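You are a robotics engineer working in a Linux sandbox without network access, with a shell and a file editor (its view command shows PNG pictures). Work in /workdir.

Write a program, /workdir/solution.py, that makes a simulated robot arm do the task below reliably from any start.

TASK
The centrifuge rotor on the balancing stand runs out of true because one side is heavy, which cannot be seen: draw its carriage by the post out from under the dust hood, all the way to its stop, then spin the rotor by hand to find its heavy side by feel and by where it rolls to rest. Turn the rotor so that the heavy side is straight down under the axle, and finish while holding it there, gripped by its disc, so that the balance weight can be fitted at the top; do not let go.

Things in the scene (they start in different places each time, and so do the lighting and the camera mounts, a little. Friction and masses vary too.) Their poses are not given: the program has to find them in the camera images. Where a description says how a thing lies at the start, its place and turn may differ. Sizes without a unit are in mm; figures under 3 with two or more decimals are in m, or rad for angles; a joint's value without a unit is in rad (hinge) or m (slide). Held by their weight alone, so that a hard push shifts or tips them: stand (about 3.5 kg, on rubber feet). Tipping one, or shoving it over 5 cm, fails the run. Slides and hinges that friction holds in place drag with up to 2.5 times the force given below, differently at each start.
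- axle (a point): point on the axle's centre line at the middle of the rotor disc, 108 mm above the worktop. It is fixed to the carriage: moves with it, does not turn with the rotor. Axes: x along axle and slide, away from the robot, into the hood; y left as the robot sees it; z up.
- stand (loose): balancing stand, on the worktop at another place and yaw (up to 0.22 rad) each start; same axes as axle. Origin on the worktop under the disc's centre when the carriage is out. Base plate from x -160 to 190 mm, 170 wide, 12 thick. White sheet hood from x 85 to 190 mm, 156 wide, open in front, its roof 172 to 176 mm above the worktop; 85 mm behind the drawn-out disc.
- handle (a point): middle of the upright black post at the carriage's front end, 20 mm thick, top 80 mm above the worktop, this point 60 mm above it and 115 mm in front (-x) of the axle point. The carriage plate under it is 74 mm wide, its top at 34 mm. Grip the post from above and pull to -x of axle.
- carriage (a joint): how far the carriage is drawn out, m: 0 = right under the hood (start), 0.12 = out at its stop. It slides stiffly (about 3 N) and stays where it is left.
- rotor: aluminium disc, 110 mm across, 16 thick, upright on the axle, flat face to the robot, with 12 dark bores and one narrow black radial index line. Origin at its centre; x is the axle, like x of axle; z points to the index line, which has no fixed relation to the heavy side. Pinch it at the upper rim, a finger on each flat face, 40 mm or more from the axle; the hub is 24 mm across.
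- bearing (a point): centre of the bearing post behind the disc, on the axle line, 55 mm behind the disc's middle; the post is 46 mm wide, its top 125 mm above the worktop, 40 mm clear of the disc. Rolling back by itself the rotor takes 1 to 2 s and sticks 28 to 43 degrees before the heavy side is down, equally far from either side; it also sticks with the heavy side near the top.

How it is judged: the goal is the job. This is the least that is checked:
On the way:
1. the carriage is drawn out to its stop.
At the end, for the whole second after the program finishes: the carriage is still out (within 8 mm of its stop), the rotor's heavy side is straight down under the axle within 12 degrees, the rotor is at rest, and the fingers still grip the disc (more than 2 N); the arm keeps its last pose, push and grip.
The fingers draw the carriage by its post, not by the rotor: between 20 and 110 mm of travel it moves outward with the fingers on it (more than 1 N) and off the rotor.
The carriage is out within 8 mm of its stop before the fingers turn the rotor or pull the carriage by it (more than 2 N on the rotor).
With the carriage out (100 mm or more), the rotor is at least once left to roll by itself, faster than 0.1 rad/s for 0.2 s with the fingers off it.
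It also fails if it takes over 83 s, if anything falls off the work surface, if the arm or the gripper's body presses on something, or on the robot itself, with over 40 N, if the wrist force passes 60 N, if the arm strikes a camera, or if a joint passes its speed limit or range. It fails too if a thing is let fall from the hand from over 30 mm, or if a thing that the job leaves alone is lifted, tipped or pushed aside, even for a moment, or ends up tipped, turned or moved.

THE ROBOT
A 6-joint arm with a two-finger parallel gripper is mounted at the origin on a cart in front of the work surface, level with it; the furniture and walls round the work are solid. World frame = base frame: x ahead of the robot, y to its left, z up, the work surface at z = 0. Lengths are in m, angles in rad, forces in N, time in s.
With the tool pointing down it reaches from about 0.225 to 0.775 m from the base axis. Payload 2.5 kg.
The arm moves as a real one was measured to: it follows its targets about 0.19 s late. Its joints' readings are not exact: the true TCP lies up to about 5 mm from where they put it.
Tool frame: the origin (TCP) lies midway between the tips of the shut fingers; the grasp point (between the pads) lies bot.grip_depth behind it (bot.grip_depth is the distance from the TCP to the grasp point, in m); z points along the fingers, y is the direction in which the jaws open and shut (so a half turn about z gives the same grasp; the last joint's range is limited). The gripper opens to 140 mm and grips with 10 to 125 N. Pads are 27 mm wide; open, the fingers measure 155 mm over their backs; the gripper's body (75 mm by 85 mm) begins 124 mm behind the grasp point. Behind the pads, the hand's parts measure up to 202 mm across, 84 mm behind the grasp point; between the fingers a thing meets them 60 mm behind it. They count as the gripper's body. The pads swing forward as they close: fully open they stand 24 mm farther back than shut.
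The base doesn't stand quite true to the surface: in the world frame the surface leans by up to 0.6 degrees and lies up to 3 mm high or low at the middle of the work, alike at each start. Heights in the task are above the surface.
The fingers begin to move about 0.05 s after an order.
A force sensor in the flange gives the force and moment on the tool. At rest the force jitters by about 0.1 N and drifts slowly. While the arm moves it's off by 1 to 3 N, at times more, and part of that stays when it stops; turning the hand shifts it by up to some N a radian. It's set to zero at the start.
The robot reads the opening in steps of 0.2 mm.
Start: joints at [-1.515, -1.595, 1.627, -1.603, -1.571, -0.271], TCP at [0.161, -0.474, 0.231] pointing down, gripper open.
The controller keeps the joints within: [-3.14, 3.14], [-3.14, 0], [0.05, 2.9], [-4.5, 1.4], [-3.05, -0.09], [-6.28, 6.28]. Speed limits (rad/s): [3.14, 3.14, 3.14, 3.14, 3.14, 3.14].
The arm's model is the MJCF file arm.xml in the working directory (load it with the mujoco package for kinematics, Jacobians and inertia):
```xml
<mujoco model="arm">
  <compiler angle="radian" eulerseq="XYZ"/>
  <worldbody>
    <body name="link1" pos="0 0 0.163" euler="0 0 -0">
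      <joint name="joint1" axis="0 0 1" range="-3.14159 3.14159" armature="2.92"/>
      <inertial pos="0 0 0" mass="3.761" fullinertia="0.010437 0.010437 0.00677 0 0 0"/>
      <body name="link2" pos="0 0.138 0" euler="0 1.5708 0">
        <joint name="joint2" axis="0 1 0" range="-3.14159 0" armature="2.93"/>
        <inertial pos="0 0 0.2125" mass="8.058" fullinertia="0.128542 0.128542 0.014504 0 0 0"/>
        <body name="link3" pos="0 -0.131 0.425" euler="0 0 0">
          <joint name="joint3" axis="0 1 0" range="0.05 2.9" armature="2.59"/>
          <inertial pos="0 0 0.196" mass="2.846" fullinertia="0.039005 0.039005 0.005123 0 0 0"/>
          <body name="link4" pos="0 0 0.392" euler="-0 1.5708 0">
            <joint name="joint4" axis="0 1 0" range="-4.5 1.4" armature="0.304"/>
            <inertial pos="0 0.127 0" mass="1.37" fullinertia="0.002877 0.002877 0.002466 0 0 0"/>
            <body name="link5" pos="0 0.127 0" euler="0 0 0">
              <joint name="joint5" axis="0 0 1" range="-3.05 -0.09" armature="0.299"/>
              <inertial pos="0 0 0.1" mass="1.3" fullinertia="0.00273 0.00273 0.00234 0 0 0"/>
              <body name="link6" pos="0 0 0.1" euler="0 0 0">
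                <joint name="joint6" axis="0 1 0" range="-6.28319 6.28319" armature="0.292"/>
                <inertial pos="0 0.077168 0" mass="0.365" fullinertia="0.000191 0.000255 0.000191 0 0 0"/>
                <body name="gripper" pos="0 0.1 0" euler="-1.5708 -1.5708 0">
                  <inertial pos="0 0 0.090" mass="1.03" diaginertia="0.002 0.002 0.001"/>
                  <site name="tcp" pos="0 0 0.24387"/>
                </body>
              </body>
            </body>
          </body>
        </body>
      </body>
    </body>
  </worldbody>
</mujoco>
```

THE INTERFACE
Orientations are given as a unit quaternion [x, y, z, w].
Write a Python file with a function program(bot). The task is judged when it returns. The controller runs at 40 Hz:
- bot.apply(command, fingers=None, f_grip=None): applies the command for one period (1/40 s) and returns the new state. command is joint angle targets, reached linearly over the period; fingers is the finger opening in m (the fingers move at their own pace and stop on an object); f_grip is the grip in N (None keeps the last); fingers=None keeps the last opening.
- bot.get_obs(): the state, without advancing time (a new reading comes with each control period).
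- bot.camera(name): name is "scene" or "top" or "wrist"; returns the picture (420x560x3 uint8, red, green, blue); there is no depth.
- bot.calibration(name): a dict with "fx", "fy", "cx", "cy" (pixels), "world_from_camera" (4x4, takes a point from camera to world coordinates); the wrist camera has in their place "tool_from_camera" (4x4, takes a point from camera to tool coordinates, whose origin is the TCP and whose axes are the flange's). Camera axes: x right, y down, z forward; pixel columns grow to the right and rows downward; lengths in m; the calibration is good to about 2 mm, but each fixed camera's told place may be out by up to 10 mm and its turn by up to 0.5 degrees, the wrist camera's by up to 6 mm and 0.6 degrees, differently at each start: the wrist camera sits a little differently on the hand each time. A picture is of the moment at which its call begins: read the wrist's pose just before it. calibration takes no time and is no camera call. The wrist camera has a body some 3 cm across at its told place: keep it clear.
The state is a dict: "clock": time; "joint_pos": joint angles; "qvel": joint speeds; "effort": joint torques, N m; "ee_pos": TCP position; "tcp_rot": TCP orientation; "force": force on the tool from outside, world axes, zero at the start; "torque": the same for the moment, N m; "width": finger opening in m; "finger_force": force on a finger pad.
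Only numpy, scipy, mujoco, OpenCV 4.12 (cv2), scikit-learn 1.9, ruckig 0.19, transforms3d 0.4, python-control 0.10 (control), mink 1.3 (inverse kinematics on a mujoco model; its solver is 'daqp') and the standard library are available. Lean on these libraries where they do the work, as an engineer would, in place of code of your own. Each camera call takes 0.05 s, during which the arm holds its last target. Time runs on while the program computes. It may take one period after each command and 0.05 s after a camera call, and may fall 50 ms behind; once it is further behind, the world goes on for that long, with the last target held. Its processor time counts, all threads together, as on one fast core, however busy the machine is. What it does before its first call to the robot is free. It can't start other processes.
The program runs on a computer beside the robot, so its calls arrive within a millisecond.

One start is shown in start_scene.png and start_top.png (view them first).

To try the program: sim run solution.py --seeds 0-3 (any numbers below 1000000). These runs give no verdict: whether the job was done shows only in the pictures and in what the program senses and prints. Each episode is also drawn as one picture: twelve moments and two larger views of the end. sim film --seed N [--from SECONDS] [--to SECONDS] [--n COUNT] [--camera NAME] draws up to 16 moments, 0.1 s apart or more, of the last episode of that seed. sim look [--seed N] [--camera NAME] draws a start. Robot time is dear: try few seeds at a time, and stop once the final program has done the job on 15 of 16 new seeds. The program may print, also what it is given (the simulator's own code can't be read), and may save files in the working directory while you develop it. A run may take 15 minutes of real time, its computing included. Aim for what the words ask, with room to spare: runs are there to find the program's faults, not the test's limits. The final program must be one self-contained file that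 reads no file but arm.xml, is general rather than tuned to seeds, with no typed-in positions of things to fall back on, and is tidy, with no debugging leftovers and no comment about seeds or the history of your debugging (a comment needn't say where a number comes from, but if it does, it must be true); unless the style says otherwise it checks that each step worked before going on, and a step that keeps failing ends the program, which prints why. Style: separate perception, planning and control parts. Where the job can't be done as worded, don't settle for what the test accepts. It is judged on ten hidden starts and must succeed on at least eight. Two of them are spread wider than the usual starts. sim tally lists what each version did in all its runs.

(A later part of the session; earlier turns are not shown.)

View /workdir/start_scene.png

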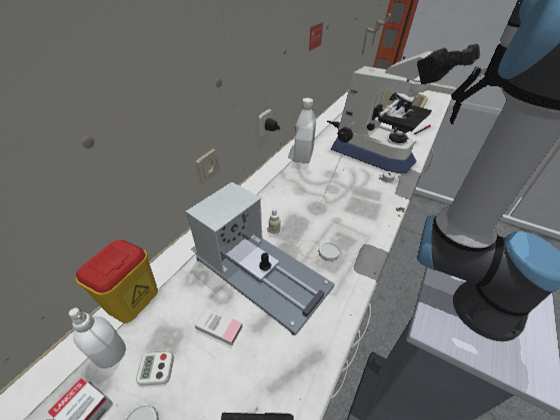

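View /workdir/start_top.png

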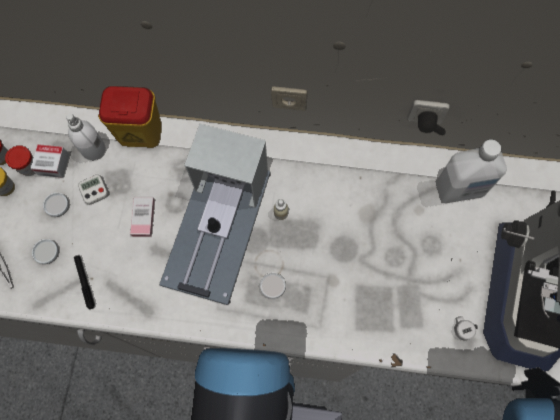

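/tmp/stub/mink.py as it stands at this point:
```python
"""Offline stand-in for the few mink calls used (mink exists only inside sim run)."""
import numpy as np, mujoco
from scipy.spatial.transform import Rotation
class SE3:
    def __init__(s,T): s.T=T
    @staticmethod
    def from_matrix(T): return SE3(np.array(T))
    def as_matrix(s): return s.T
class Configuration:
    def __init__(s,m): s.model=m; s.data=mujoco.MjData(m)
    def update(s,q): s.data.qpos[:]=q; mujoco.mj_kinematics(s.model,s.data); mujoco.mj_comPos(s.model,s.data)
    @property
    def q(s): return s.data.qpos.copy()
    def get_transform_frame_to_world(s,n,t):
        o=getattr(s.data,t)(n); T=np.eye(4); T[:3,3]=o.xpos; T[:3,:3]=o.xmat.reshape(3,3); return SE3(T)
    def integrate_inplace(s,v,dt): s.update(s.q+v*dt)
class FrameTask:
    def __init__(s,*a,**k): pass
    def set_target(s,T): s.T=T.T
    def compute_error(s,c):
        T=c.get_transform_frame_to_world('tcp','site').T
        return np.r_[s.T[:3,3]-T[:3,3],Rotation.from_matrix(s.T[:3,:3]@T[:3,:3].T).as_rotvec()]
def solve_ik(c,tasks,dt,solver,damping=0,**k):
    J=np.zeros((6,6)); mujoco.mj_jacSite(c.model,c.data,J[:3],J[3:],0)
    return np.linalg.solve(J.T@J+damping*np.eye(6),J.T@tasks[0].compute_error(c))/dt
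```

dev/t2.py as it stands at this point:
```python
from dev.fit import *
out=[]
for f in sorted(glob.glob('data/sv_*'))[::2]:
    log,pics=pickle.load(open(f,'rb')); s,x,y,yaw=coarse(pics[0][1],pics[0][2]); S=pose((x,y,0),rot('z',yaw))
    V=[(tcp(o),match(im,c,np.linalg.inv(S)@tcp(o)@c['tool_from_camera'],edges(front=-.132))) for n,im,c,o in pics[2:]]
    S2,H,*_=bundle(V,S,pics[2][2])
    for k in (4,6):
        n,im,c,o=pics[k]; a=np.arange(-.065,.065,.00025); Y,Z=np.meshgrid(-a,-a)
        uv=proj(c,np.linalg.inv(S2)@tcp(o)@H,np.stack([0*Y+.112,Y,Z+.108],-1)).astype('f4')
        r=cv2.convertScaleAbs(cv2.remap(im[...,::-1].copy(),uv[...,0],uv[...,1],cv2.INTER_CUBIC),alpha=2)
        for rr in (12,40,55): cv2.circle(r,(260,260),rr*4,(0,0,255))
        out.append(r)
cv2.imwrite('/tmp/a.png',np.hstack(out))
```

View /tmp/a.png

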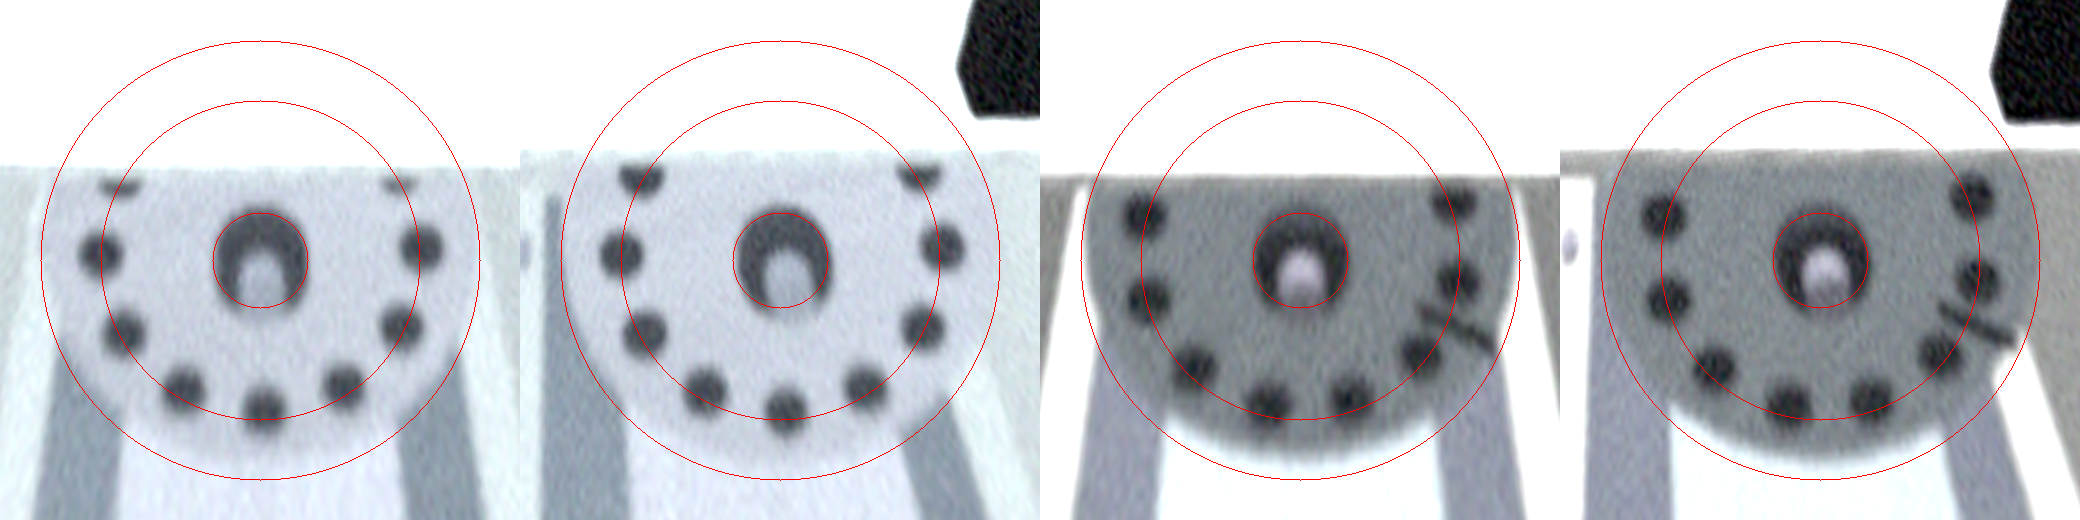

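```bash
cd /workdir; cat > solution.py <<'E'
"""Find the heavy side of a centrifuge rotor and hold it straight down.

The stand is found with the top camera and measured with the wrist camera.  The carriage is
drawn out by its post.  The rotor is then turned by its rim and let go until it has rolled
to rest from either side; the heavy side is down midway between the two rests.

Rotor angles and the hand's lean are right-handed about the stand's x axis, zero at the top.
"""
from dataclasses import dataclass

import cv2
import mink
import mujoco
import numpy as np
from ruckig import InputParameter, Ruckig, Synchronization, Trajectory
from scipy.ndimage import map_coordinates
from scipy.optimize import least_squares, minimize
from scipy.spatial.transform import Rotation

DT = 0.025

# The stand in its own frame, with the carriage out.
AXLE_Z = 0.108
TRAVEL = 0.120
POST_X = -0.115
POST_THICKNESS = 0.020
DISC_THICKNESS = 0.016
BORE_CIRCLE = 0.040
BORE_PITCH = np.pi / 6
PLATE_FRONT, PLATE_SIDE, PLATE_TOP = -0.160, 0.085, 0.012
CARRIAGE_FRONT, CARRIAGE_SIDE, CARRIAGE_TOP = -0.132, 0.037, 0.034
HOOD_FRONT, HOOD_TOP = 0.085, 0.175


class StepFailed(Exception):
    """A step did not work; the message says why."""


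def pose(position=(0, 0, 0), axes="z", angles=0.0):
    """4x4 transform from a position and intrinsic Euler angles."""
    T = np.eye(4)
    T[:3, :3] = Rotation.from_euler(axes.upper(), angles).as_matrix()
    T[:3, 3] = position
    return T


def small_motion(v):
    """4x4 transform from a translation and a rotation vector."""
    T = np.eye(4)
    T[:3, :3] = Rotation.from_rotvec(v[3:]).as_matrix()
    T[:3, 3] = v[:3]
    return T


def wrap(angle):
    return (angle + np.pi) % (2 * np.pi) - np.pi


# ======================================== perception ========================================

@dataclass
class Picture:
    """The red channel (the stand's plate is darkest in it) and where the tool was."""
    red: np.ndarray
    calibration: dict
    tool: np.ndarray

    def project(self, camera, points):
        """Pixels of points given in the same frame as the camera's pose."""
        c = self.calibration
        p = (points - camera[:3, 3]) @ camera[:3, :3]
        return p[..., :2] / p[..., 2:] * [c["fx"], c["fy"]] + [c["cx"], c["cy"]]


def sample(image, pixels):
    return map_coordinates(image, [pixels[..., 1], pixels[..., 0]], order=1, mode="nearest")


def find_stand(picture):
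    """Rough pose of the stand: its dark plate on the light worktop, in the top view."""
    cell, half = 0.004, 50
    xs, ys = np.arange(0.15, 0.9, cell), np.arange(-0.6, 0.6, cell)
    plane = np.stack(np.meshgrid(xs, ys, PLATE_TOP, indexing="ij"), -1)[:, :, 0]
    pixels = picture.project(picture.calibration["world_from_camera"], plane)
    plan = sample(cv2.GaussianBlur(picture.red, (0, 0), 0.8), pixels)
    plan = np.pad(np.minimum(plan, np.percentile(plan, 70)), half, mode="edge")
    u, v = np.mgrid[-half:half + 1, -half:half + 1] * cell
    matches = []
    for yaw in np.arange(-0.45, 0.46, 0.03):
        x = np.cos(yaw) * u + np.sin(yaw) * v
        y = np.abs(np.cos(yaw) * v - np.sin(yaw) * u)
        worktop = (x < PLATE_FRONT) | (y > PLATE_SIDE)
        carriage = (x > -0.02) & (y < 0.055)
        used = (x > PLATE_FRONT - 0.016) & (x < 0.06) & (y < PLATE_SIDE + 0.02) & ~carriage
        score = cv2.matchTemplate(plan, np.float32(worktop), cv2.TM_CCOEFF_NORMED,
                                  mask=np.float32(used))
        score = np.nan_to_num(score, posinf=0, neginf=0)
        i, j = np.unravel_index(score.argmax(), score.shape)
        matches.append((score[i, j], xs[i], ys[j], yaw))
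    score, x, y, yaw = max(matches)
    if score < 0.55:
        raise StepFailed(f"no stand in the top view (best match {score:.2f})")
    return pose((x, y, 0), "z", yaw)


class StandEdges:
    """Points on the edges of the plate, the hood's roof and the carriage under the hood."""

    def __init__(self):
        front = TRAVEL + CARRIAGE_FRONT
        lines = [((front, -0.034, CARRIAGE_TOP), (front, 0.034, CARRIAGE_TOP), (1, 0, 0)),
                 ((HOOD_FRONT, -0.07, HOOD_TOP), (HOOD_FRONT, 0.07, HOOD_TOP), (1, 0, 0))]
        for s in (1, -1):
            plate, carriage = s * PLATE_SIDE, s * CARRIAGE_SIDE
            lines += [
                ((-0.15, plate, PLATE_TOP), (0.07, plate, PLATE_TOP), (0, s, 0)),
                ((PLATE_FRONT, s * 0.045, PLATE_TOP), (PLATE_FRONT, s * 0.08, PLATE_TOP), (-1, 0, 0)),
                ((front + 0.004, carriage, CARRIAGE_TOP), (0.07, carriage, CARRIAGE_TOP), (0, -s, 0))]
        rows = [(point, np.subtract(b, a), light) for a, b, light in lines
                for point in np.linspace(a, b, int(np.linalg.norm(np.subtract(b, a)) / 0.006) + 1)]
        self.points, self.along, self.light_side = map(np.array, zip(*rows))

    def project(self, picture, camera):
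        """Pixels of the points, and image normals pointing from dark to light."""
        pixels = picture.project(camera, self.points)
        tangent = picture.project(camera, self.points + 0.01 * self.along) - pixels
        light = picture.project(camera, self.points + 0.001 * self.light_side) - pixels
        normals = tangent[:, ::-1] * [-1, 1] / np.linalg.norm(tangent, axis=1, keepdims=True)
        return pixels, normals * np.sign((light * normals).sum(1, keepdims=True))

    def search(self, picture, camera):
        """The camera pose near the given one at which most edges show their contrast."""
        log = np.log(cv2.GaussianBlur(picture.red, (0, 0), 1.0) + 10)
        shifts = np.mgrid[-0.045:0.046:0.003, -0.03:0.031:0.003, 0:1].reshape(3, -1).T
        candidates = []
        for yaw in np.linspace(-0.05, 0.05, 5):
            turned = pose(angles=yaw) @ camera
            _, normals = self.project(picture, turned)
            pixels = picture.project(turned, self.points - shifts[:, None])
            contrast = sample(log, pixels + 2 * normals) - sample(log, pixels - 2 * normals)
            score = np.clip(contrast, -0.1, 0.3).mean(1)
            candidates.append((score.max(), pose(shifts[score.argmax()]) @ turned))
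        return max(candidates, key=lambda candidate: candidate[0])[1]

    def match(self, picture, camera):
        """Model points, the pixels found for them and their normals; outliers left out."""
        camera = self.search(picture, camera)
        image = cv2.GaussianBlur(picture.red, (0, 0), 0.8)
        prior = np.array([0.02, 0.02, 0.005, 0.01, 0.01, 0.02])
        for reach in (5.0, 3.0, 2.0):
            pixels, normals = self.project(picture, camera)
            across = normals[:, None]
            scan = pixels[:, None] + np.arange(-reach, reach + 0.01, 0.25)[:, None] * across
            step = sample(image, scan + 0.75 * across) - sample(image, scan - 0.75 * across)
            peak = step.argmax(1)
            found = scan[np.arange(len(scan)), peak]
            on_finger = sample(image, found - 2 * normals) < 25
            in_view = ((found > 3) & (found < np.array(image.shape[::-1]) - 4)).all(1)
            good = (peak > 0) & (peak < scan.shape[1] - 1) & (step.max(1) > 5) & in_view & ~on_finger
            edges = self.points[good], found[good], normals[good]
            fit = least_squares(
                lambda v: np.r_[edge_errors(picture, small_motion(v) @ camera, edges), v / prior],
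                np.zeros(6), loss="cauchy", f_scale=0.7, x_scale=prior)
            camera = small_motion(fit.x) @ camera
        inliers = np.abs(edge_errors(picture, camera, edges)) < 1.5
        return tuple(part[inliers] for part in edges)


def edge_errors(picture, camera, edges):
    points, pixels, normals = edges
    return ((picture.project(camera, points) - pixels) * normals).sum(1)


def measure_stand(pictures, rough):
    """Fit the stand's pose and the wrist camera's true mount to views from several sides."""
    model = StandEdges()
    told = pictures[0].calibration["tool_from_camera"]
    views = [(p, model.match(p, np.linalg.inv(rough) @ p.tool @ told)) for p in pictures]
    prior = np.array([0.03, 0.03, 0.004, 0.007, 0.007, 0.05] + [0.003] * 3 + [0.006] * 3)

    def errors(v):
        to_stand = np.linalg.inv(rough @ small_motion(v[:6]))
        mount = told @ small_motion(v[6:])
        return np.concatenate([edge_errors(p, to_stand @ p.tool @ mount, e) for p, e in views])

    v = least_squares(lambda v: np.r_[errors(v) / 3, v / prior], np.zeros(12),
                      loss="soft_l1", f_scale=0.5, x_scale=prior).x
    share = np.sum(np.abs(errors(v)) < 1.5) / (len(pictures) * len(model.points))
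    if share < 0.5:
        raise StepFailed(f"only {share:.0%} of the stand's edges fit the wrist views")
    return rough @ small_motion(v[:6]), told @ small_motion(v[6:])


def read_rotor(picture, camera):
    """Angle of the index line, and how far (y, z) the disc's face seems off its place.

    camera is in the stand's frame.  The bores give the centre and the angle up to one
    pitch; the index line lies midway between two of them and settles which pitch.
    """
    cell, half = 0.001, 90
    z, y = np.mgrid[-half:half + 1, -half:half + 1] * cell
    plane = np.stack([np.full_like(y, -DISC_THICKNESS / 2), y, z + AXLE_Z], -1)
    face = np.log(sample(picture.red, picture.project(camera, plane)) + 10)
    spots = cv2.morphologyEx(cv2.GaussianBlur(face, (0, 0), 1.0), cv2.MORPH_BLACKHAT,
                             cv2.getStructuringElement(cv2.MORPH_ELLIPSE, (17, 17)))
    spots = cv2.GaussianBlur(spots, (0, 0), 2.5) - cv2.GaussianBlur(spots, (0, 0), 6.0)
    pitches = np.arange(12) * BORE_PITCH

    def radial(angle):
        return np.stack([-np.sin(angle), np.cos(angle)], -1)

    def bores(v):
        ring = v[..., None, :2] + BORE_CIRCLE / cell * radial(v[..., 2:] + pitches)
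        return sample(spots, half + ring)

    grid = np.mgrid[-14:15:2, -24:25:2, 0:BORE_PITCH:0.04].reshape(3, -1).T
    start = grid[np.sort(bores(grid))[:, :10].sum(1).argmax()]
    simplex = start + np.vstack([np.zeros(3), np.diag([1, 1, 0.02])])
    v = minimize(lambda v: -bores(v).sum(), start, method="Nelder-Mead",
                 options={"initial_simplex": simplex, "xatol": 0.01}).x
    if np.sum(bores(v) > 0.05) < 10:
        raise StepFailed("the rotor's bores are not in sight")

    gaps = v[2] + BORE_PITCH / 2 + pitches
    line = half + v[:2] + np.arange(34, 52)[:, None, None] * radial(gaps)
    aside = 4 * radial(gaps + np.pi / 2)
    beside = np.minimum(sample(face, line + aside), sample(face, line - aside))
    darkness = (beside - sample(face, line)).mean(0)
    second, best = np.sort(darkness)[-2:]
    if best - max(second, 0) < 0.08:
        raise StepFailed("the rotor's index line is not in sight")
    return wrap(gaps[darkness.argmax()]), v[:2] * cell


# ========================================= planning =========================================

SURVEY_HEIGHT = 0.21        # fingertips clear the hood
POST_GRIP_HEIGHT = 0.048
RIM_GRIP, RIM_CLEAR = 0.036, 0.072      # fingertips' distance from the axle
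MAX_LEAN = 0.65
WRIST_CORRIDOR = (-0.36, 0.46)          # world y: tall things stand at the bench's ends
WRIST_REACH = 0.38                      # from the axle to the wrist when gripping the rim
MIN_ROLL = np.radians(20)
STICK_RANGE = np.radians([28 - 7, 43 + 7])


def hand_down(position, yaw, pitch=0.0):
    return pose(position, "yzx", (pitch, yaw, np.pi))


def survey_poses(stand):
    """Views turned and tilted enough to tell the camera's mount from the stand's place."""
    return [stand @ hand_down((-0.05, 0, SURVEY_HEIGHT), 0),
            stand @ hand_down((-0.02, -0.04, SURVEY_HEIGHT), np.pi / 2, -0.3),
            stand @ hand_down((0, 0, SURVEY_HEIGHT), np.pi)]


def departure_pose(tool):
    """Drawn in towards the base, so that the swing to the stand misses the bench's end."""
    x, y, z = tool[:3, 3]
    waypoint = tool.copy()
    waypoint[:3, 3] = x + 0.03, np.clip(y, -0.3, 0.3), max(z, 0.27)
    return waypoint


class PostChart:
    """Hand poses at the post, jaws across the slide; coordinates (travel, height)."""
    speed = np.array([0.10, 0.22])

    def __init__(self, stand):
        self.stand = stand

    def __call__(self, at):
        travel, height = at
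        return self.stand @ hand_down((POST_X + TRAVEL - travel, 0, height), np.pi)


class RotorChart:
    """Hand poses round the axle, jaws along it; coordinates (lean, radius, aside).

    aside goes from 0, in the disc's plane, to 1, where the wrist camera sees its face.
    """
    speed = np.array([0.9, 0.12, 1.8])
    LOOK = (0.0, RIM_CLEAR, 1.0)

    def __init__(self, stand):
        self.stand = stand

    def __call__(self, at):
        lean, radius, aside = at
        hand = hand_down((-0.07 * aside, -0.06 * aside, radius - 0.01 * aside),
                         np.pi / 2, -0.35 * aside)
        return self.stand @ pose((0, 0, AXLE_Z), "x", lean) @ hand

    def lean_of(self, tool):
        fingers = self.stand[:3, :3].T @ tool[:3, 2]
        return np.arctan2(fingers[1], -fingers[2])

    def lean_limit(self, direction):
        """The farthest lean in a direction that keeps the wrist inside its corridor."""
        y = self.stand[1, 3]
        room = y - WRIST_CORRIDOR[0] if direction > 0 else WRIST_CORRIDOR[1] - y
        return direction * np.arcsin(np.clip(room / WRIST_REACH, 0.15, np.sin(MAX_LEAN)))


class HeavySideSearch:
    """Chooses which way to turn the rotor, and judges the rests it rolls to."""

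    def __init__(self):
        self.direction = 1
        self.rests = {}     # by the side of straight down on which the heavy side stuck

    def add(self, released, rest):
        roll = wrap(rest - released)
        if abs(roll) < MIN_ROLL:
            return
        side = -1 if roll > 0 else 1
        self.rests[side] = rest
        self.direction = -side
        if self.done and not STICK_RANGE[0] < self.stick_angle < STICK_RANGE[1]:
            del self.rests[-side]

    @property
    def done(self):
        return len(self.rests) == 2

    @property
    def stick_angle(self):
        return wrap(self.rests[1] - self.rests[-1]) / 2

    @property
    def heavy_down(self):
        """The index line's angle when the heavy side is straight down."""
        return wrap(self.rests[-1] + self.stick_angle)


def time_path(start, goal, speed, ramp=0.35):
    """Samples, one per period, of a smooth straight move from rest to rest."""
    move = InputParameter(len(start))
    move.synchronization = Synchronization.Phase
    move.current_position, move.target_position = list(start), list(goal)
    move.max_velocity = list(speed)
    move.max_acceleration = list(speed / ramp)
    move.max_jerk = list(speed / ramp / 0.1)
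    path = Trajectory(len(start))
    Ruckig(len(start)).calculate(move, path)
    times = np.minimum(np.arange(DT, path.duration + DT, DT), path.duration)
    return [np.array(path.at_time(t)[0]) for t in times]


# ========================================== control ==========================================

class ForceSensor:
    """Contact force, less the sensor's offset, which turns with the hand.

    The offset is R @ a + b for hand orientation R; a is learned while nothing is touched.
    """

    def __init__(self):
        self.normal, self.moment = 0.1 * np.eye(6), np.zeros(6)
        self.turning, self.fixed = np.zeros(3), np.zeros(3)

    def learn(self, R, reading):
        row = np.hstack([R, np.eye(3)])
        self.normal += row.T @ row
        self.moment += row.T @ reading
        self.turning, self.fixed = np.split(np.linalg.solve(self.normal, self.moment), 2)

    def contact(self, R, reading):
        return reading - R @ self.turning - self.fixed


class Arm:
    """Guarded moves; with something in the fingers the hand yields to side loads."""
    JOINT_SPEED = np.array([1.2, 1.2, 1.2, 2.0, 2.0, 2.3])
    FORCE_LIMIT = 22.0
    DEAD_BAND = 1.5         # N
    GIVE = 0.0004           # m/s per N
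    MAX_YIELD = 0.008

    def __init__(self, bot, model):
        self.bot = bot
        self.kinematics = mink.Configuration(model)
        self.task = mink.FrameTask("tcp", "site", position_cost=1.0, orientation_cost=0.3)
        self.sensor = ForceSensor()
        self.state = bot.get_obs()
        self.target = np.array(self.state["joint_pos"])
        self.opening, self.grip = self.state["width"], 20.0
        self.force = np.zeros(3)
        self.chart, self.at = None, None
        self.yield_axes = None      # set while the fingers are on something
        self.yielded = np.zeros(3)

    @property
    def tool(self):
        T = pose(self.state["ee_pos"])
        T[:3, :3] = Rotation.from_quat(self.state["tcp_rot"]).as_matrix()
        return T

    def picture(self, name):
        self.state = self.bot.get_obs()
        red = np.float32(self.bot.camera(name)[..., 0])
        return Picture(red, self.bot.calibration(name), self.tool)

    def solve(self, goal):
        self.kinematics.update(self.target)
        self.task.set_target(mink.SE3.from_matrix(goal))
        for _ in range(60):
            if np.linalg.norm(self.task.compute_error(self.kinematics)) < 2e-5:
                return self.kinematics.q.copy()
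            step = mink.solve_ik(self.kinematics, [self.task], 1.0, "daqp", damping=1e-6)
            self.kinematics.integrate_inplace(step / max(1.0, np.abs(step).max() / 0.4), 1.0)
        raise StepFailed(f"the arm cannot reach {np.round(goal[:3, 3], 3)}")

    def command(self, joints):
        """One control period."""
        self.target = joints
        self.state = self.bot.apply(joints, self.opening, self.grip)
        R = self.tool[:3, :3]
        self.force += 0.4 * (self.sensor.contact(R, self.state["force"]) - self.force)
        if np.linalg.norm(self.force) > self.FORCE_LIMIT:
            self.target = np.array(self.state["joint_pos"])
            self.bot.apply(self.target)
            raise StepFailed(f"the hand met a force of {np.round(self.force, 1)} N")
        if self.yield_axes is None:
            self.sensor.learn(R, self.state["force"])

    def step(self, at):
        """One control period towards a point of the chart."""
        self.at = np.array(at, float)
        goal = self.chart(self.at)
        if self.yield_axes is None:
            self.yielded *= 0.9
        else:
            load = goal[:3, :3].T @ self.force
            load -= np.clip(load, -self.DEAD_BAND, self.DEAD_BAND)
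            self.yielded += goal[:3, :3] @ (self.yield_axes * load) * self.GIVE * DT
            self.yielded = np.clip(self.yielded, -self.MAX_YIELD, self.MAX_YIELD)
        goal[:3, 3] += self.yielded
        joints = self.solve(goal)
        while np.any(np.abs(joints - self.target) > self.JOINT_SPEED * DT):
            excess = np.max(np.abs(joints - self.target) / (self.JOINT_SPEED * DT))
            self.command(self.target + (joints - self.target) / np.ceil(excess))
        self.command(joints)

    def hold(self, seconds):
        for _ in range(round(seconds / DT)):
            if self.chart is None:
                self.command(self.target)
            else:
                self.step(self.at)

    def travel(self, goal):
        """Move in joint space, in the open."""
        self.chart = None
        for joints in time_path(self.target, self.solve(goal), self.JOINT_SPEED, ramp=0.4):
            self.command(joints)

    def enter(self, chart, at):
        self.travel(chart(at))
        self.chart, self.at = chart, np.array(at, float)

    def move(self, goal, pace=1.0):
        """Move straight in the chart's coordinates."""
        for at in time_path(self.at, goal, self.chart.speed * pace, ramp=0.35 * pace):
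            self.step(at)

    def pinch(self, thickness, grip, yield_axes):
        """Close the fingers and check that they hold something that thick."""
        self.hold(0.3)
        self.sensor.fixed += self.force
        self.force[:] = 0
        self.yield_axes = np.array(yield_axes)
        self.opening, self.grip = 0.0, grip
        for _ in range(round(2.0 / DT)):
            self.hold(DT)
            if self.holds(thickness):
                return self.hold(0.3)
        raise StepFailed(f"the fingers closed to {self.state['width'] * 1000:.1f} mm, "
                         f"not on {thickness * 1000:.0f} mm")

    def holds(self, thickness):
        return abs(self.state["width"] - thickness) < 0.003 and self.state["finger_force"] > 4

    def release(self, opening):
        self.opening = opening
        for _ in range(round(1.5 / DT)):
            self.hold(DT)
            if self.state["width"] > opening - 0.004:
                self.yield_axes = None
                return
        raise StepFailed("the fingers did not open")


# ========================================== the job ==========================================

POST_OPENING, RIM_OPENING = 0.05, 0.04
POST_GRIP, RIM_GRIP_FORCE = 25.0, 15.0
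LAST_STROKE_START = 66.0    # s; leaves time for the stroke and the final turn


def survey(arm):
    """The stand's pose in the world and the wrist camera's on the tool."""
    rough = find_stand(arm.picture("top"))
    arm.travel(departure_pose(arm.tool))
    pictures = []
    for view in survey_poses(rough):
        arm.travel(view)
        arm.hold(0.4)
        pictures.append(arm.picture("wrist"))
    return measure_stand(pictures, rough)


def draw_carriage(arm, stand):
    """Pull the carriage by its post until the stop is felt."""
    outward = -stand[:3, 0]
    arm.opening = POST_OPENING
    arm.enter(PostChart(stand), (0, SURVEY_HEIGHT))
    arm.move((0, POST_GRIP_HEIGHT))
    arm.pinch(POST_THICKNESS, POST_GRIP, yield_axes=(0, 1, 1))
    start = arm.state["ee_pos"].copy()
    arm.move((TRAVEL - 0.010, POST_GRIP_HEIGHT))

    drag = []
    for travel in np.arange(TRAVEL - 0.010, TRAVEL + 0.012, 0.008 * DT):
        arm.step((travel, POST_GRIP_HEIGHT))
        drag.append(-arm.force @ outward)
        if len(drag) > 20 and drag[-1] > np.median(drag) + 4.0:
            break
    else:
        raise StepFailed("the carriage's stop was not felt")
    drawn = (arm.state["ee_pos"] - start) @ outward
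    if abs(drawn - TRAVEL) > 0.006 or not arm.holds(POST_THICKNESS):
        raise StepFailed(f"the carriage stopped after {drawn * 1000:.0f} mm")
    arm.step((drawn, POST_GRIP_HEIGHT))
    arm.release(POST_OPENING)
    arm.move((drawn, SURVEY_HEIGHT - 0.03))
    print(f"carriage drawn {drawn * 1000:.1f} mm to its stop")


def watch_rotor(arm, mount):
    """From the look pose, wait until the rotor is at rest and return its angle."""
    to_stand = np.linalg.inv(arm.chart.stand)
    arm.hold(0.3)
    last, trouble = None, "the rotor does not come to rest"
    for _ in range(12):
        picture = arm.picture("wrist")
        try:
            angle, offset = read_rotor(picture, to_stand @ picture.tool @ mount)
        except StepFailed as failure:
            last, trouble = None, str(failure)
        else:
            if last is not None and abs(wrap(angle - last)) < np.radians(0.6):
                print(f"  offset {np.round(offset * 1000, 1)}")
                return angle
            last = angle
        arm.hold(0.3)
    raise StepFailed(trouble)


def turn_rotor(arm, start, end):
    """Pinch the rim at one lean and swing to another; returns the turn the hand made."""
    arm.move((start, RIM_CLEAR, 0))
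    arm.move((start, RIM_GRIP, 0))
    arm.pinch(DISC_THICKNESS, RIM_GRIP_FORCE, yield_axes=(0, 1, 1))
    before = arm.chart.lean_of(arm.tool)
    arm.move((end, RIM_GRIP, 0), pace=0.8)
    arm.hold(0.3)
    if not arm.holds(DISC_THICKNESS):
        raise StepFailed("the disc slipped from the fingers")
    return arm.chart.lean_of(arm.tool) - before


def find_heavy_side(arm, mount):
    """Let the rotor roll from both sides; returns its angle now and with the heavy side down."""
    chart, search = arm.chart, HeavySideSearch()
    angle = watch_rotor(arm, mount)
    while not search.done:
        if arm.state["clock"] > LAST_STROKE_START:
            raise StepFailed("the rotor did not roll to rest from both sides in time")
        start, end = chart.lean_limit(-search.direction), chart.lean_limit(search.direction)
        released = wrap(angle + turn_rotor(arm, start, end))
        arm.release(RIM_OPENING)
        arm.move((end, RIM_CLEAR, 0))
        arm.move(chart.LOOK)
        angle = watch_rotor(arm, mount)
        search.add(released, angle)
        print(f"let go at {np.degrees(released):.1f} deg, at rest at {np.degrees(angle):.1f} deg")
    print(f"heavy side down at {np.degrees(search.heavy_down):.1f} deg; "
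          f"it sticks {np.degrees(search.stick_angle):.1f} deg to either side")
    return angle, search.heavy_down


def hold_heavy_side_down(arm, angle, heavy_down):
    """The last turn ends with the hand leaning aside, leaving the top free for the weight."""
    turn = wrap(heavy_down - angle)
    end = arm.chart.lean_limit(np.sign(turn))
    error = turn_rotor(arm, end - turn, end) - turn
    arm.hold(0.5)
    if abs(error) > np.radians(3) or not arm.holds(DISC_THICKNESS):
        raise StepFailed("the last turn was not completed")
    print(f"holding the heavy side down, gripping with {arm.state['finger_force']:.0f} N")


def program(bot):
    arm = Arm(bot, mujoco.MjModel.from_xml_path("arm.xml"))
    try:
        stand, mount = survey(arm)
        draw_carriage(arm, stand)
        arm.opening = RIM_OPENING
        arm.enter(RotorChart(stand), RotorChart.LOOK)
        hold_heavy_side_down(arm, *find_heavy_side(arm, mount))
    except StepFailed as failure:
        print(f"stopped: {failure}")
E
cat > dev/rec_tail.py <<'E'

import pickle, time
class Rec:
    def __init__(s,bot): s.b=bot; s.log=[]; s.pics=[]; s.grip_depth=bot.grip_depth; s.extra={}
    def apply(s,q,fingers=None,f_grip=None):
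        o=s.b.apply(q,fingers,f_grip); a=ARMS[-1]
        s.log.append(dict(o,cmd=np.array(q),fc=a.force.copy(),yl=a.yielded.copy(),touch=a.yield_axes is not None,at=None if a.at is None else a.at.copy())); return o
    def get_obs(s): return s.b.get_obs()
    def calibration(s,n): return s.b.calibration(n)
    def camera(s,n):
        o=s.b.get_obs(); im=s.b.camera(n); s.pics.append((n,im,s.b.calibration(n),o)); return im
ARMS=[]; EX={}
_init=Arm.__init__
def _i(s,*a): _init(s,*a); ARMS.append(s)
Arm.__init__=_i
_ms=measure_stand
def measure_stand(*a):
    r=_ms(*a); EX['stand'],EX['mount']=r; return r
_program=program
def program(b):
    bot=Rec(b)
    try:
        _program(bot)
        if 'after' in globals(): after(ARMS[-1])
    finally: pickle.dump((bot.log,bot.pics,EX),open('data/run_%d.pkl'%time.time_ns(),'wb'))
E
cat > dev/t3.py <<'E'
import pickle,glob,time,numpy as np
from solution import *
np.set_printoptions(precision=2,suppress=True,linewidth=160)
def P(p):
    n,im,c,o=p; T=pose(o['ee_pos']); T[:3,:3]=Rotation.from_quat(o['tcp_rot']).as_matrix(); return Picture(np.float32(im[...,0]),c,T)
if __name__=='__main__':
  for f in sorted(glob.glob('data/sv_*')):
    log,pics=pickle.load(open(f,'rb')); t=time.process_time(); r=find_stand(P(pics[0])); 
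    for sel in ((2,6,4),(2,3,4)):
        S,H=measure_stand([P(pics[i]) for i in sel],r); print(S[:3,3]*1e3,Rotation.from_matrix(S[:3,:3]).as_rotvec()*1e3,(H-pics[2][2]['tool_from_camera'])[:3,3]*1e3,time.process_time()-t)
E
dev/py dev/t3.py
```

```text
[526.29  49.8    2.35] [   2.69   -3.41 -210.6 ] [ 5.37 -2.69  0.24] 0.9601667909999998
[526.53  50.12   0.97] [   1.25   -3.97 -199.83] [ 5.68 -1.86  1.57] 1.359837583
[ 487.49 -111.29   -2.43] [   0.86   -1.32 -205.27] [ 6.57 -4.17  1.18] 1.0129123439999996
[ 487.83 -110.78   -1.68] [   0.42   -2.92 -198.51] [ 6.36 -1.56 -0.11] 1.4571304479999996
[438.89  71.2    0.24] [  3.77  -5.89 -96.62] [-1.73 -2.7  -2.07] 0.9896536730000003
[438.93  71.41  -1.19] [  2.96  -6.25 -89.22] [-1.99 -1.65 -0.8 ] 1.4112574770000004
```

```bash
cd /workdir; cat > dev/t4.py <<'E'
from dev.t3 import *
for f in sorted(glob.glob('data/sv_*')):
    log,pics=pickle.load(open(f,'rb')); r=find_stand(P(pics[0])); model=StandEdges(); ps=[P(p) for p in pics[2:]]
    told=ps[0].calibration['tool_from_camera']; c=ps[0].calibration
    views=[(p,model.match(p,np.linalg.inv(r)@p.tool@told)) for p in ps]; print([len(v[1][0]) for v in views],len(model.points))
    for name,ex in (('none',[1e-6]*5),('f,k',[.02,.1,1e-6,1e-6,1e-6]),('c',[1e-6,1e-6,5,5,1e-6]),('bias',[1e-6]*4+[1]),('all',[.02,.1,5,5,1])):
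        prior=np.array([0.03,0.03,0.004,0.007,0.007,0.05]+[0.003]*3+[0.006]*3+ex)
        def err(v):
            out=[]
            for p,(pt,px,n) in views:
                C=np.linalg.inv(r@small_motion(v[:6]))@p.tool@told@small_motion(v[6:12]); q=(pt-C[:3,3])@C[:3,:3]; q=q[:,:2]/q[:,2:]
                q=q*(1+v[13]*(q**2).sum(1,keepdims=True))*c['fx']*(1+v[12])+[c['cx']+v[14],c['cy']+v[15]]
                out.append(((q-px)*n).sum(1)+v[16])
            return np.concatenate(out)
        v=least_squares(lambda v:np.r_[err(v)/3,v/prior],np.zeros(17),loss='soft_l1',f_scale=.5,x_scale=prior).x
        print(name,v[:14]*1e3,v[14:],np.std(err(v)).round(3))
E
dev/py dev/t4.py
```

```text
[147, 149, 150, 127, 140] 150
none [-0.04  1.74  2.76  3.42 -3.32 -1.57 -1.98 -5.39 -1.35 -1.87  3.8  13.1  -0.    0.  ] [-0. -0.  0.] 0.328
f,k [ 0.04  1.75  3.25  3.05 -4.73 -1.97 -1.76 -5.12 -1.54 -1.41  3.2  13.56 -2.13  9.62] [-0. -0.  0.] 0.314
c [-0.07  1.74  2.7   3.33 -3.17 -1.52 -2.02 -5.43 -1.27 -0.95  2.95 12.96 -0.    0.  ] [-0.34 -0.35  0.  ] 0.329
bias [-0.05  1.74  2.51  3.6  -2.96 -1.63 -2.08 -5.45 -1.52 -1.99  4.01 13.23 -0.    0.  ] [-0.   -0.    0.13] 0.32
all [-0.06  1.74  2.91  2.75 -4.55 -1.9  -1.95 -5.27 -0.84  0.11  1.26 13.41 -4.84 10.69] [-0.85 -0.65  0.18] 0.3
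[130, 127, 120, 114, 126] 150
none [24.74  5.88 -0.24  0.85 -1.02  3.48 -1.81 -6.32 -2.64 -1.69 -7.03  9.21  0.   -0.  ] [ 0. -0.  0.] 0.517
f,k [24.74  5.88 -0.29  0.9  -0.85  3.5  -1.84 -6.32 -2.61 -1.68 -6.96  9.21  0.26 -1.33] [ 0. -0.  0.] 0.518
c [24.75  5.8  -0.01  1.33 -0.17  2.87 -1.55 -6.85 -2.69 -1.29 -0.77 10.34 -0.    0.  ] [ 2.44 -0.7   0.  ] 0.487
bias [24.74  5.86 -0.47  0.93 -0.76  3.84 -1.97 -6.3  -2.8  -1.62 -6.65  9.24 -0.   -0.  ] [ 0.   -0.    0.16] 0.512
all [24.7   5.81  0.02  1.1  -0.92  2.9  -1.46 -6.99 -1.61 -0.92 -1.03 10.41 -4.71  2.62] [ 2.42 -0.98  0.16] 0.481
[148, 147, 148, 124, 144] 150
none [ 0.53  3.19  1.35  6.08 -5.96 -4.52 -1.65  2.56 -2.39 -3.63 -1.63  5.22 -0.    0.  ] [0. 0. 0.] 0.336
f,k [ 0.63  3.21  1.8   5.41 -7.65 -4.76 -1.44  2.72 -2.42 -3.38 -2.18  5.52 -2.33  9.14] [ 0. -0.  0.] 0.321
c [ 0.55  3.2   1.55  6.37 -5.81 -4.8  -1.44  2.56 -2.64 -4.28 -0.19  5.57 -0.    0.  ] [0.7  0.18 0.  ] 0.33
bias [ 0.51  3.19  1.1   6.35 -5.38 -4.52 -1.75  2.55 -2.66 -3.71 -1.4   5.3  -0.    0.  ] [ 0.   -0.    0.15] 0.326
all [ 0.53  3.21  1.69  5.86 -7.28 -5.02 -1.34  2.52 -1.16 -2.65 -1.2   5.81 -6.63  5.64] [ 0.43 -0.49  0.19] 0.314
```

```bash
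cd /workdir; cat > dev/go <<'E'
#!/bin/bash
cd /workdir; cat solution.py dev/rec_tail.py $2 > dev/recorded.py; sim run dev/recorded.py --seeds $1
E
chmod +x dev/go; dev/go 0
cat > dev/plot.py <<'E'
import sys; from dev.t3 import *
import matplotlib; matplotlib.use('Agg'); import matplotlib.pyplot as L
f=sorted(glob.glob('data/run_*'))[int(sys.argv[1])]; log,pics,ex=pickle.load(open(f,'rb')); S=ex['stand']; R=S[:3,:3]
A=lambda k:np.array([o[k] for o in log]); t=A('clock')
fig,a=L.subplots(6,1,figsize=(20,14),sharex=True)
a[0].plot(t,A('fc')@R);a[0].set_ylabel('F'); a[1].plot(t,A('yl')@R*1e3);a[1].set_ylabel('yield'); a[2].plot(t,(A('ee_pos')-S[:3,3])@R*1e3)
a[3].plot(t,A('width')*1e3,t,A('finger_force'));a[3].set_ylim(0,60);a[4].plot(t,A('torque')@R);a[5].plot(t,A('qvel'))
for x in a:x.grid()
if len(sys.argv)>2:a[0].set_xlim(float(sys.argv[2]),float(sys.argv[3]))
L.tight_layout();L.savefig('/tmp/b.png',dpi=90)
w=[p[1][...,::-1] for p in pics if p[0]=='wrist'][3:]
if w: w=(w[::2]+[0*w[0]]*6)[:6]; cv2.imwrite('/tmp/a.png',np.vstack([np.hstack(w[:3]),np.hstack(w[3:])]))
E
dev/py dev/plot.py -1
```

View /tmp/b.png

```text
seed 0: ran (45.13 s, 0.56 s of it while the program computed)
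  peaks (forces smoothed over 0.04 s; joint_speed as a share of its limit): {'wrist_N': 14.88, 'joint_speed': 0.71}
  printed:
    carriage drawn 120.4 mm to its stop
      offset [-0.5  1.5]
      offset [-0.4  2.3]
    let go at 58.5 deg, at rest at 115.5 deg
      offset [-0.5  2.1]
    let go at -170.1 deg, at rest at -178.3 deg
      offset [-0.5  2.1]
    let go at -104.0 deg, at rest at -178.3 deg
    heavy side down at 148.6 deg; it sticks 33.1 deg to either side
    holding the heavy side down, gripping with 19 N
seed 0 drawn, picture: /workdir/pics/film_17_0.png
1 run
```

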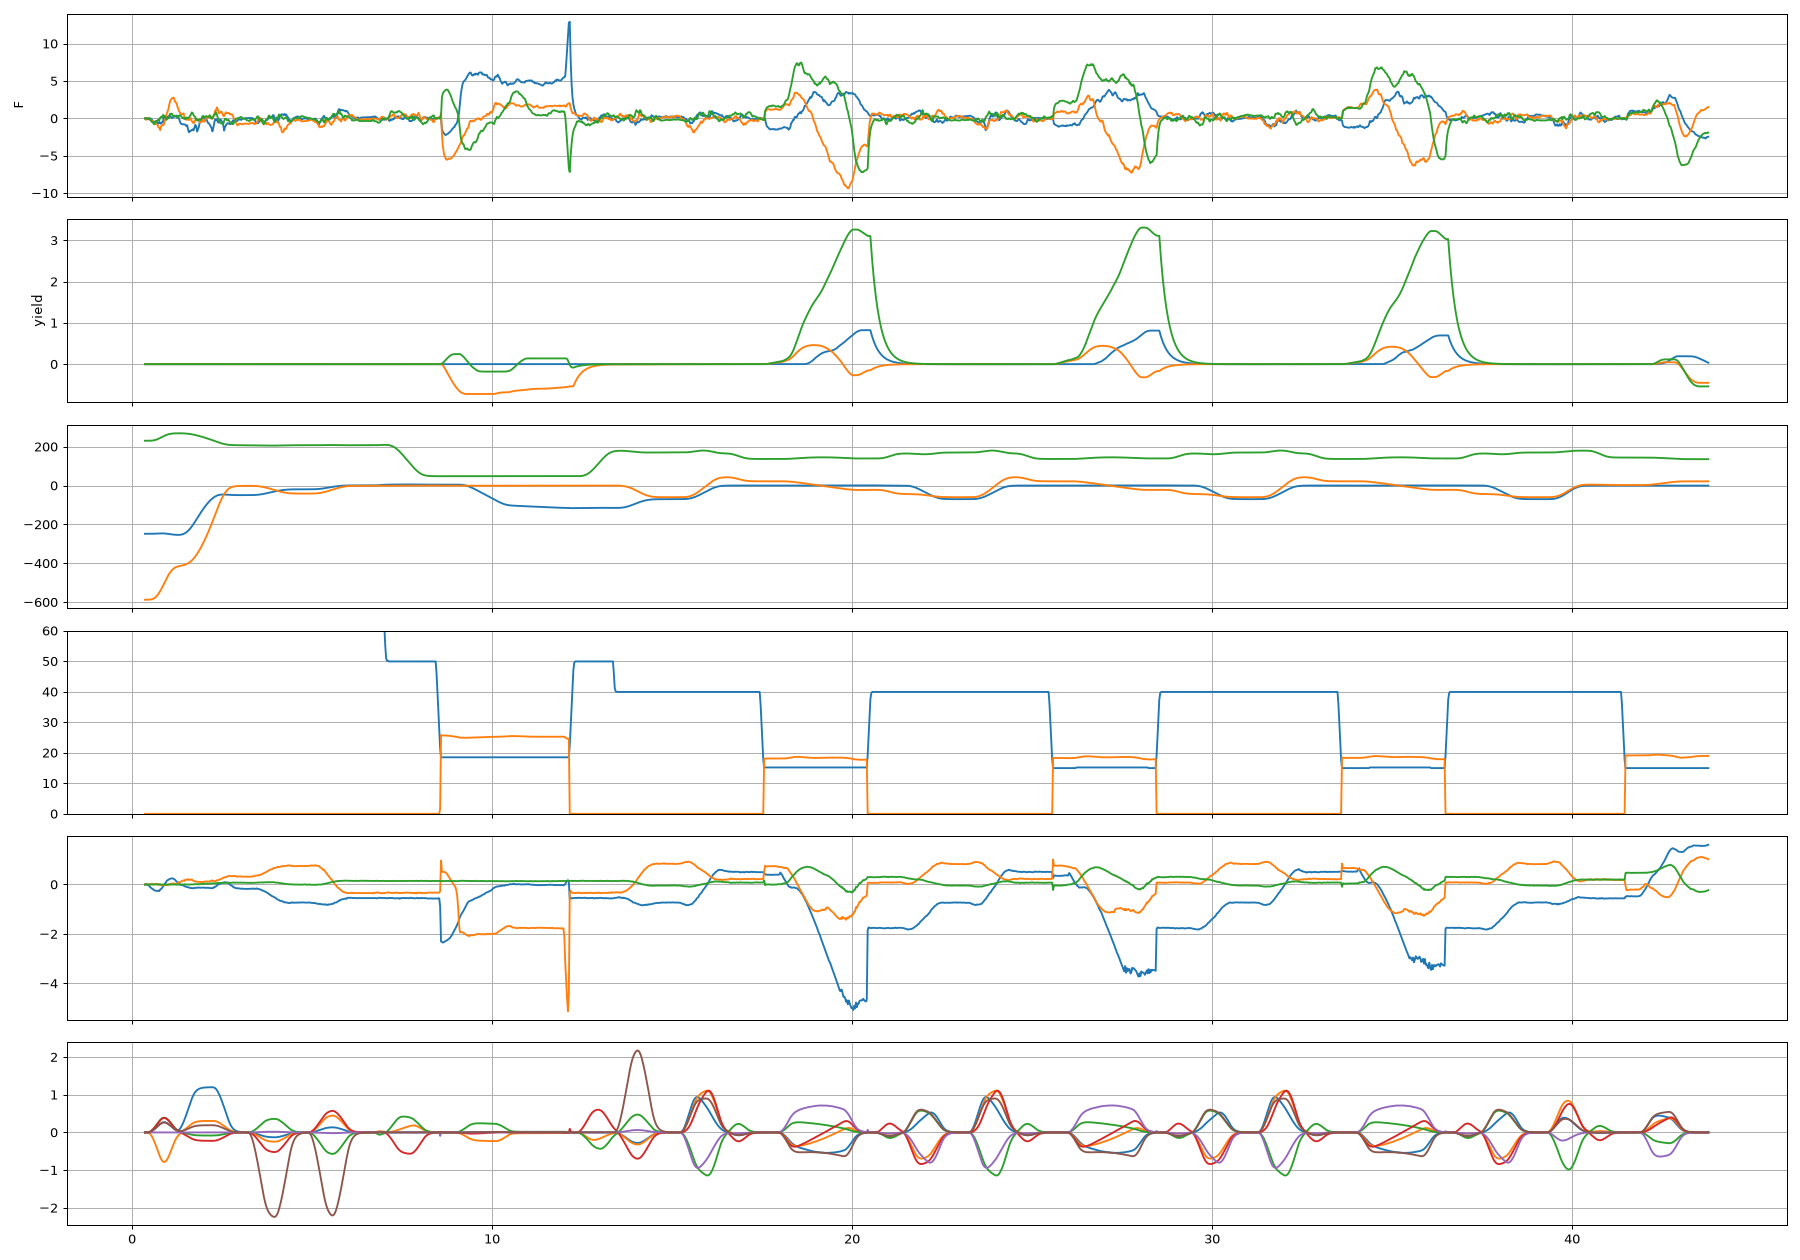

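View /workdir/pics/film_17_0.png

View /tmp/a.png

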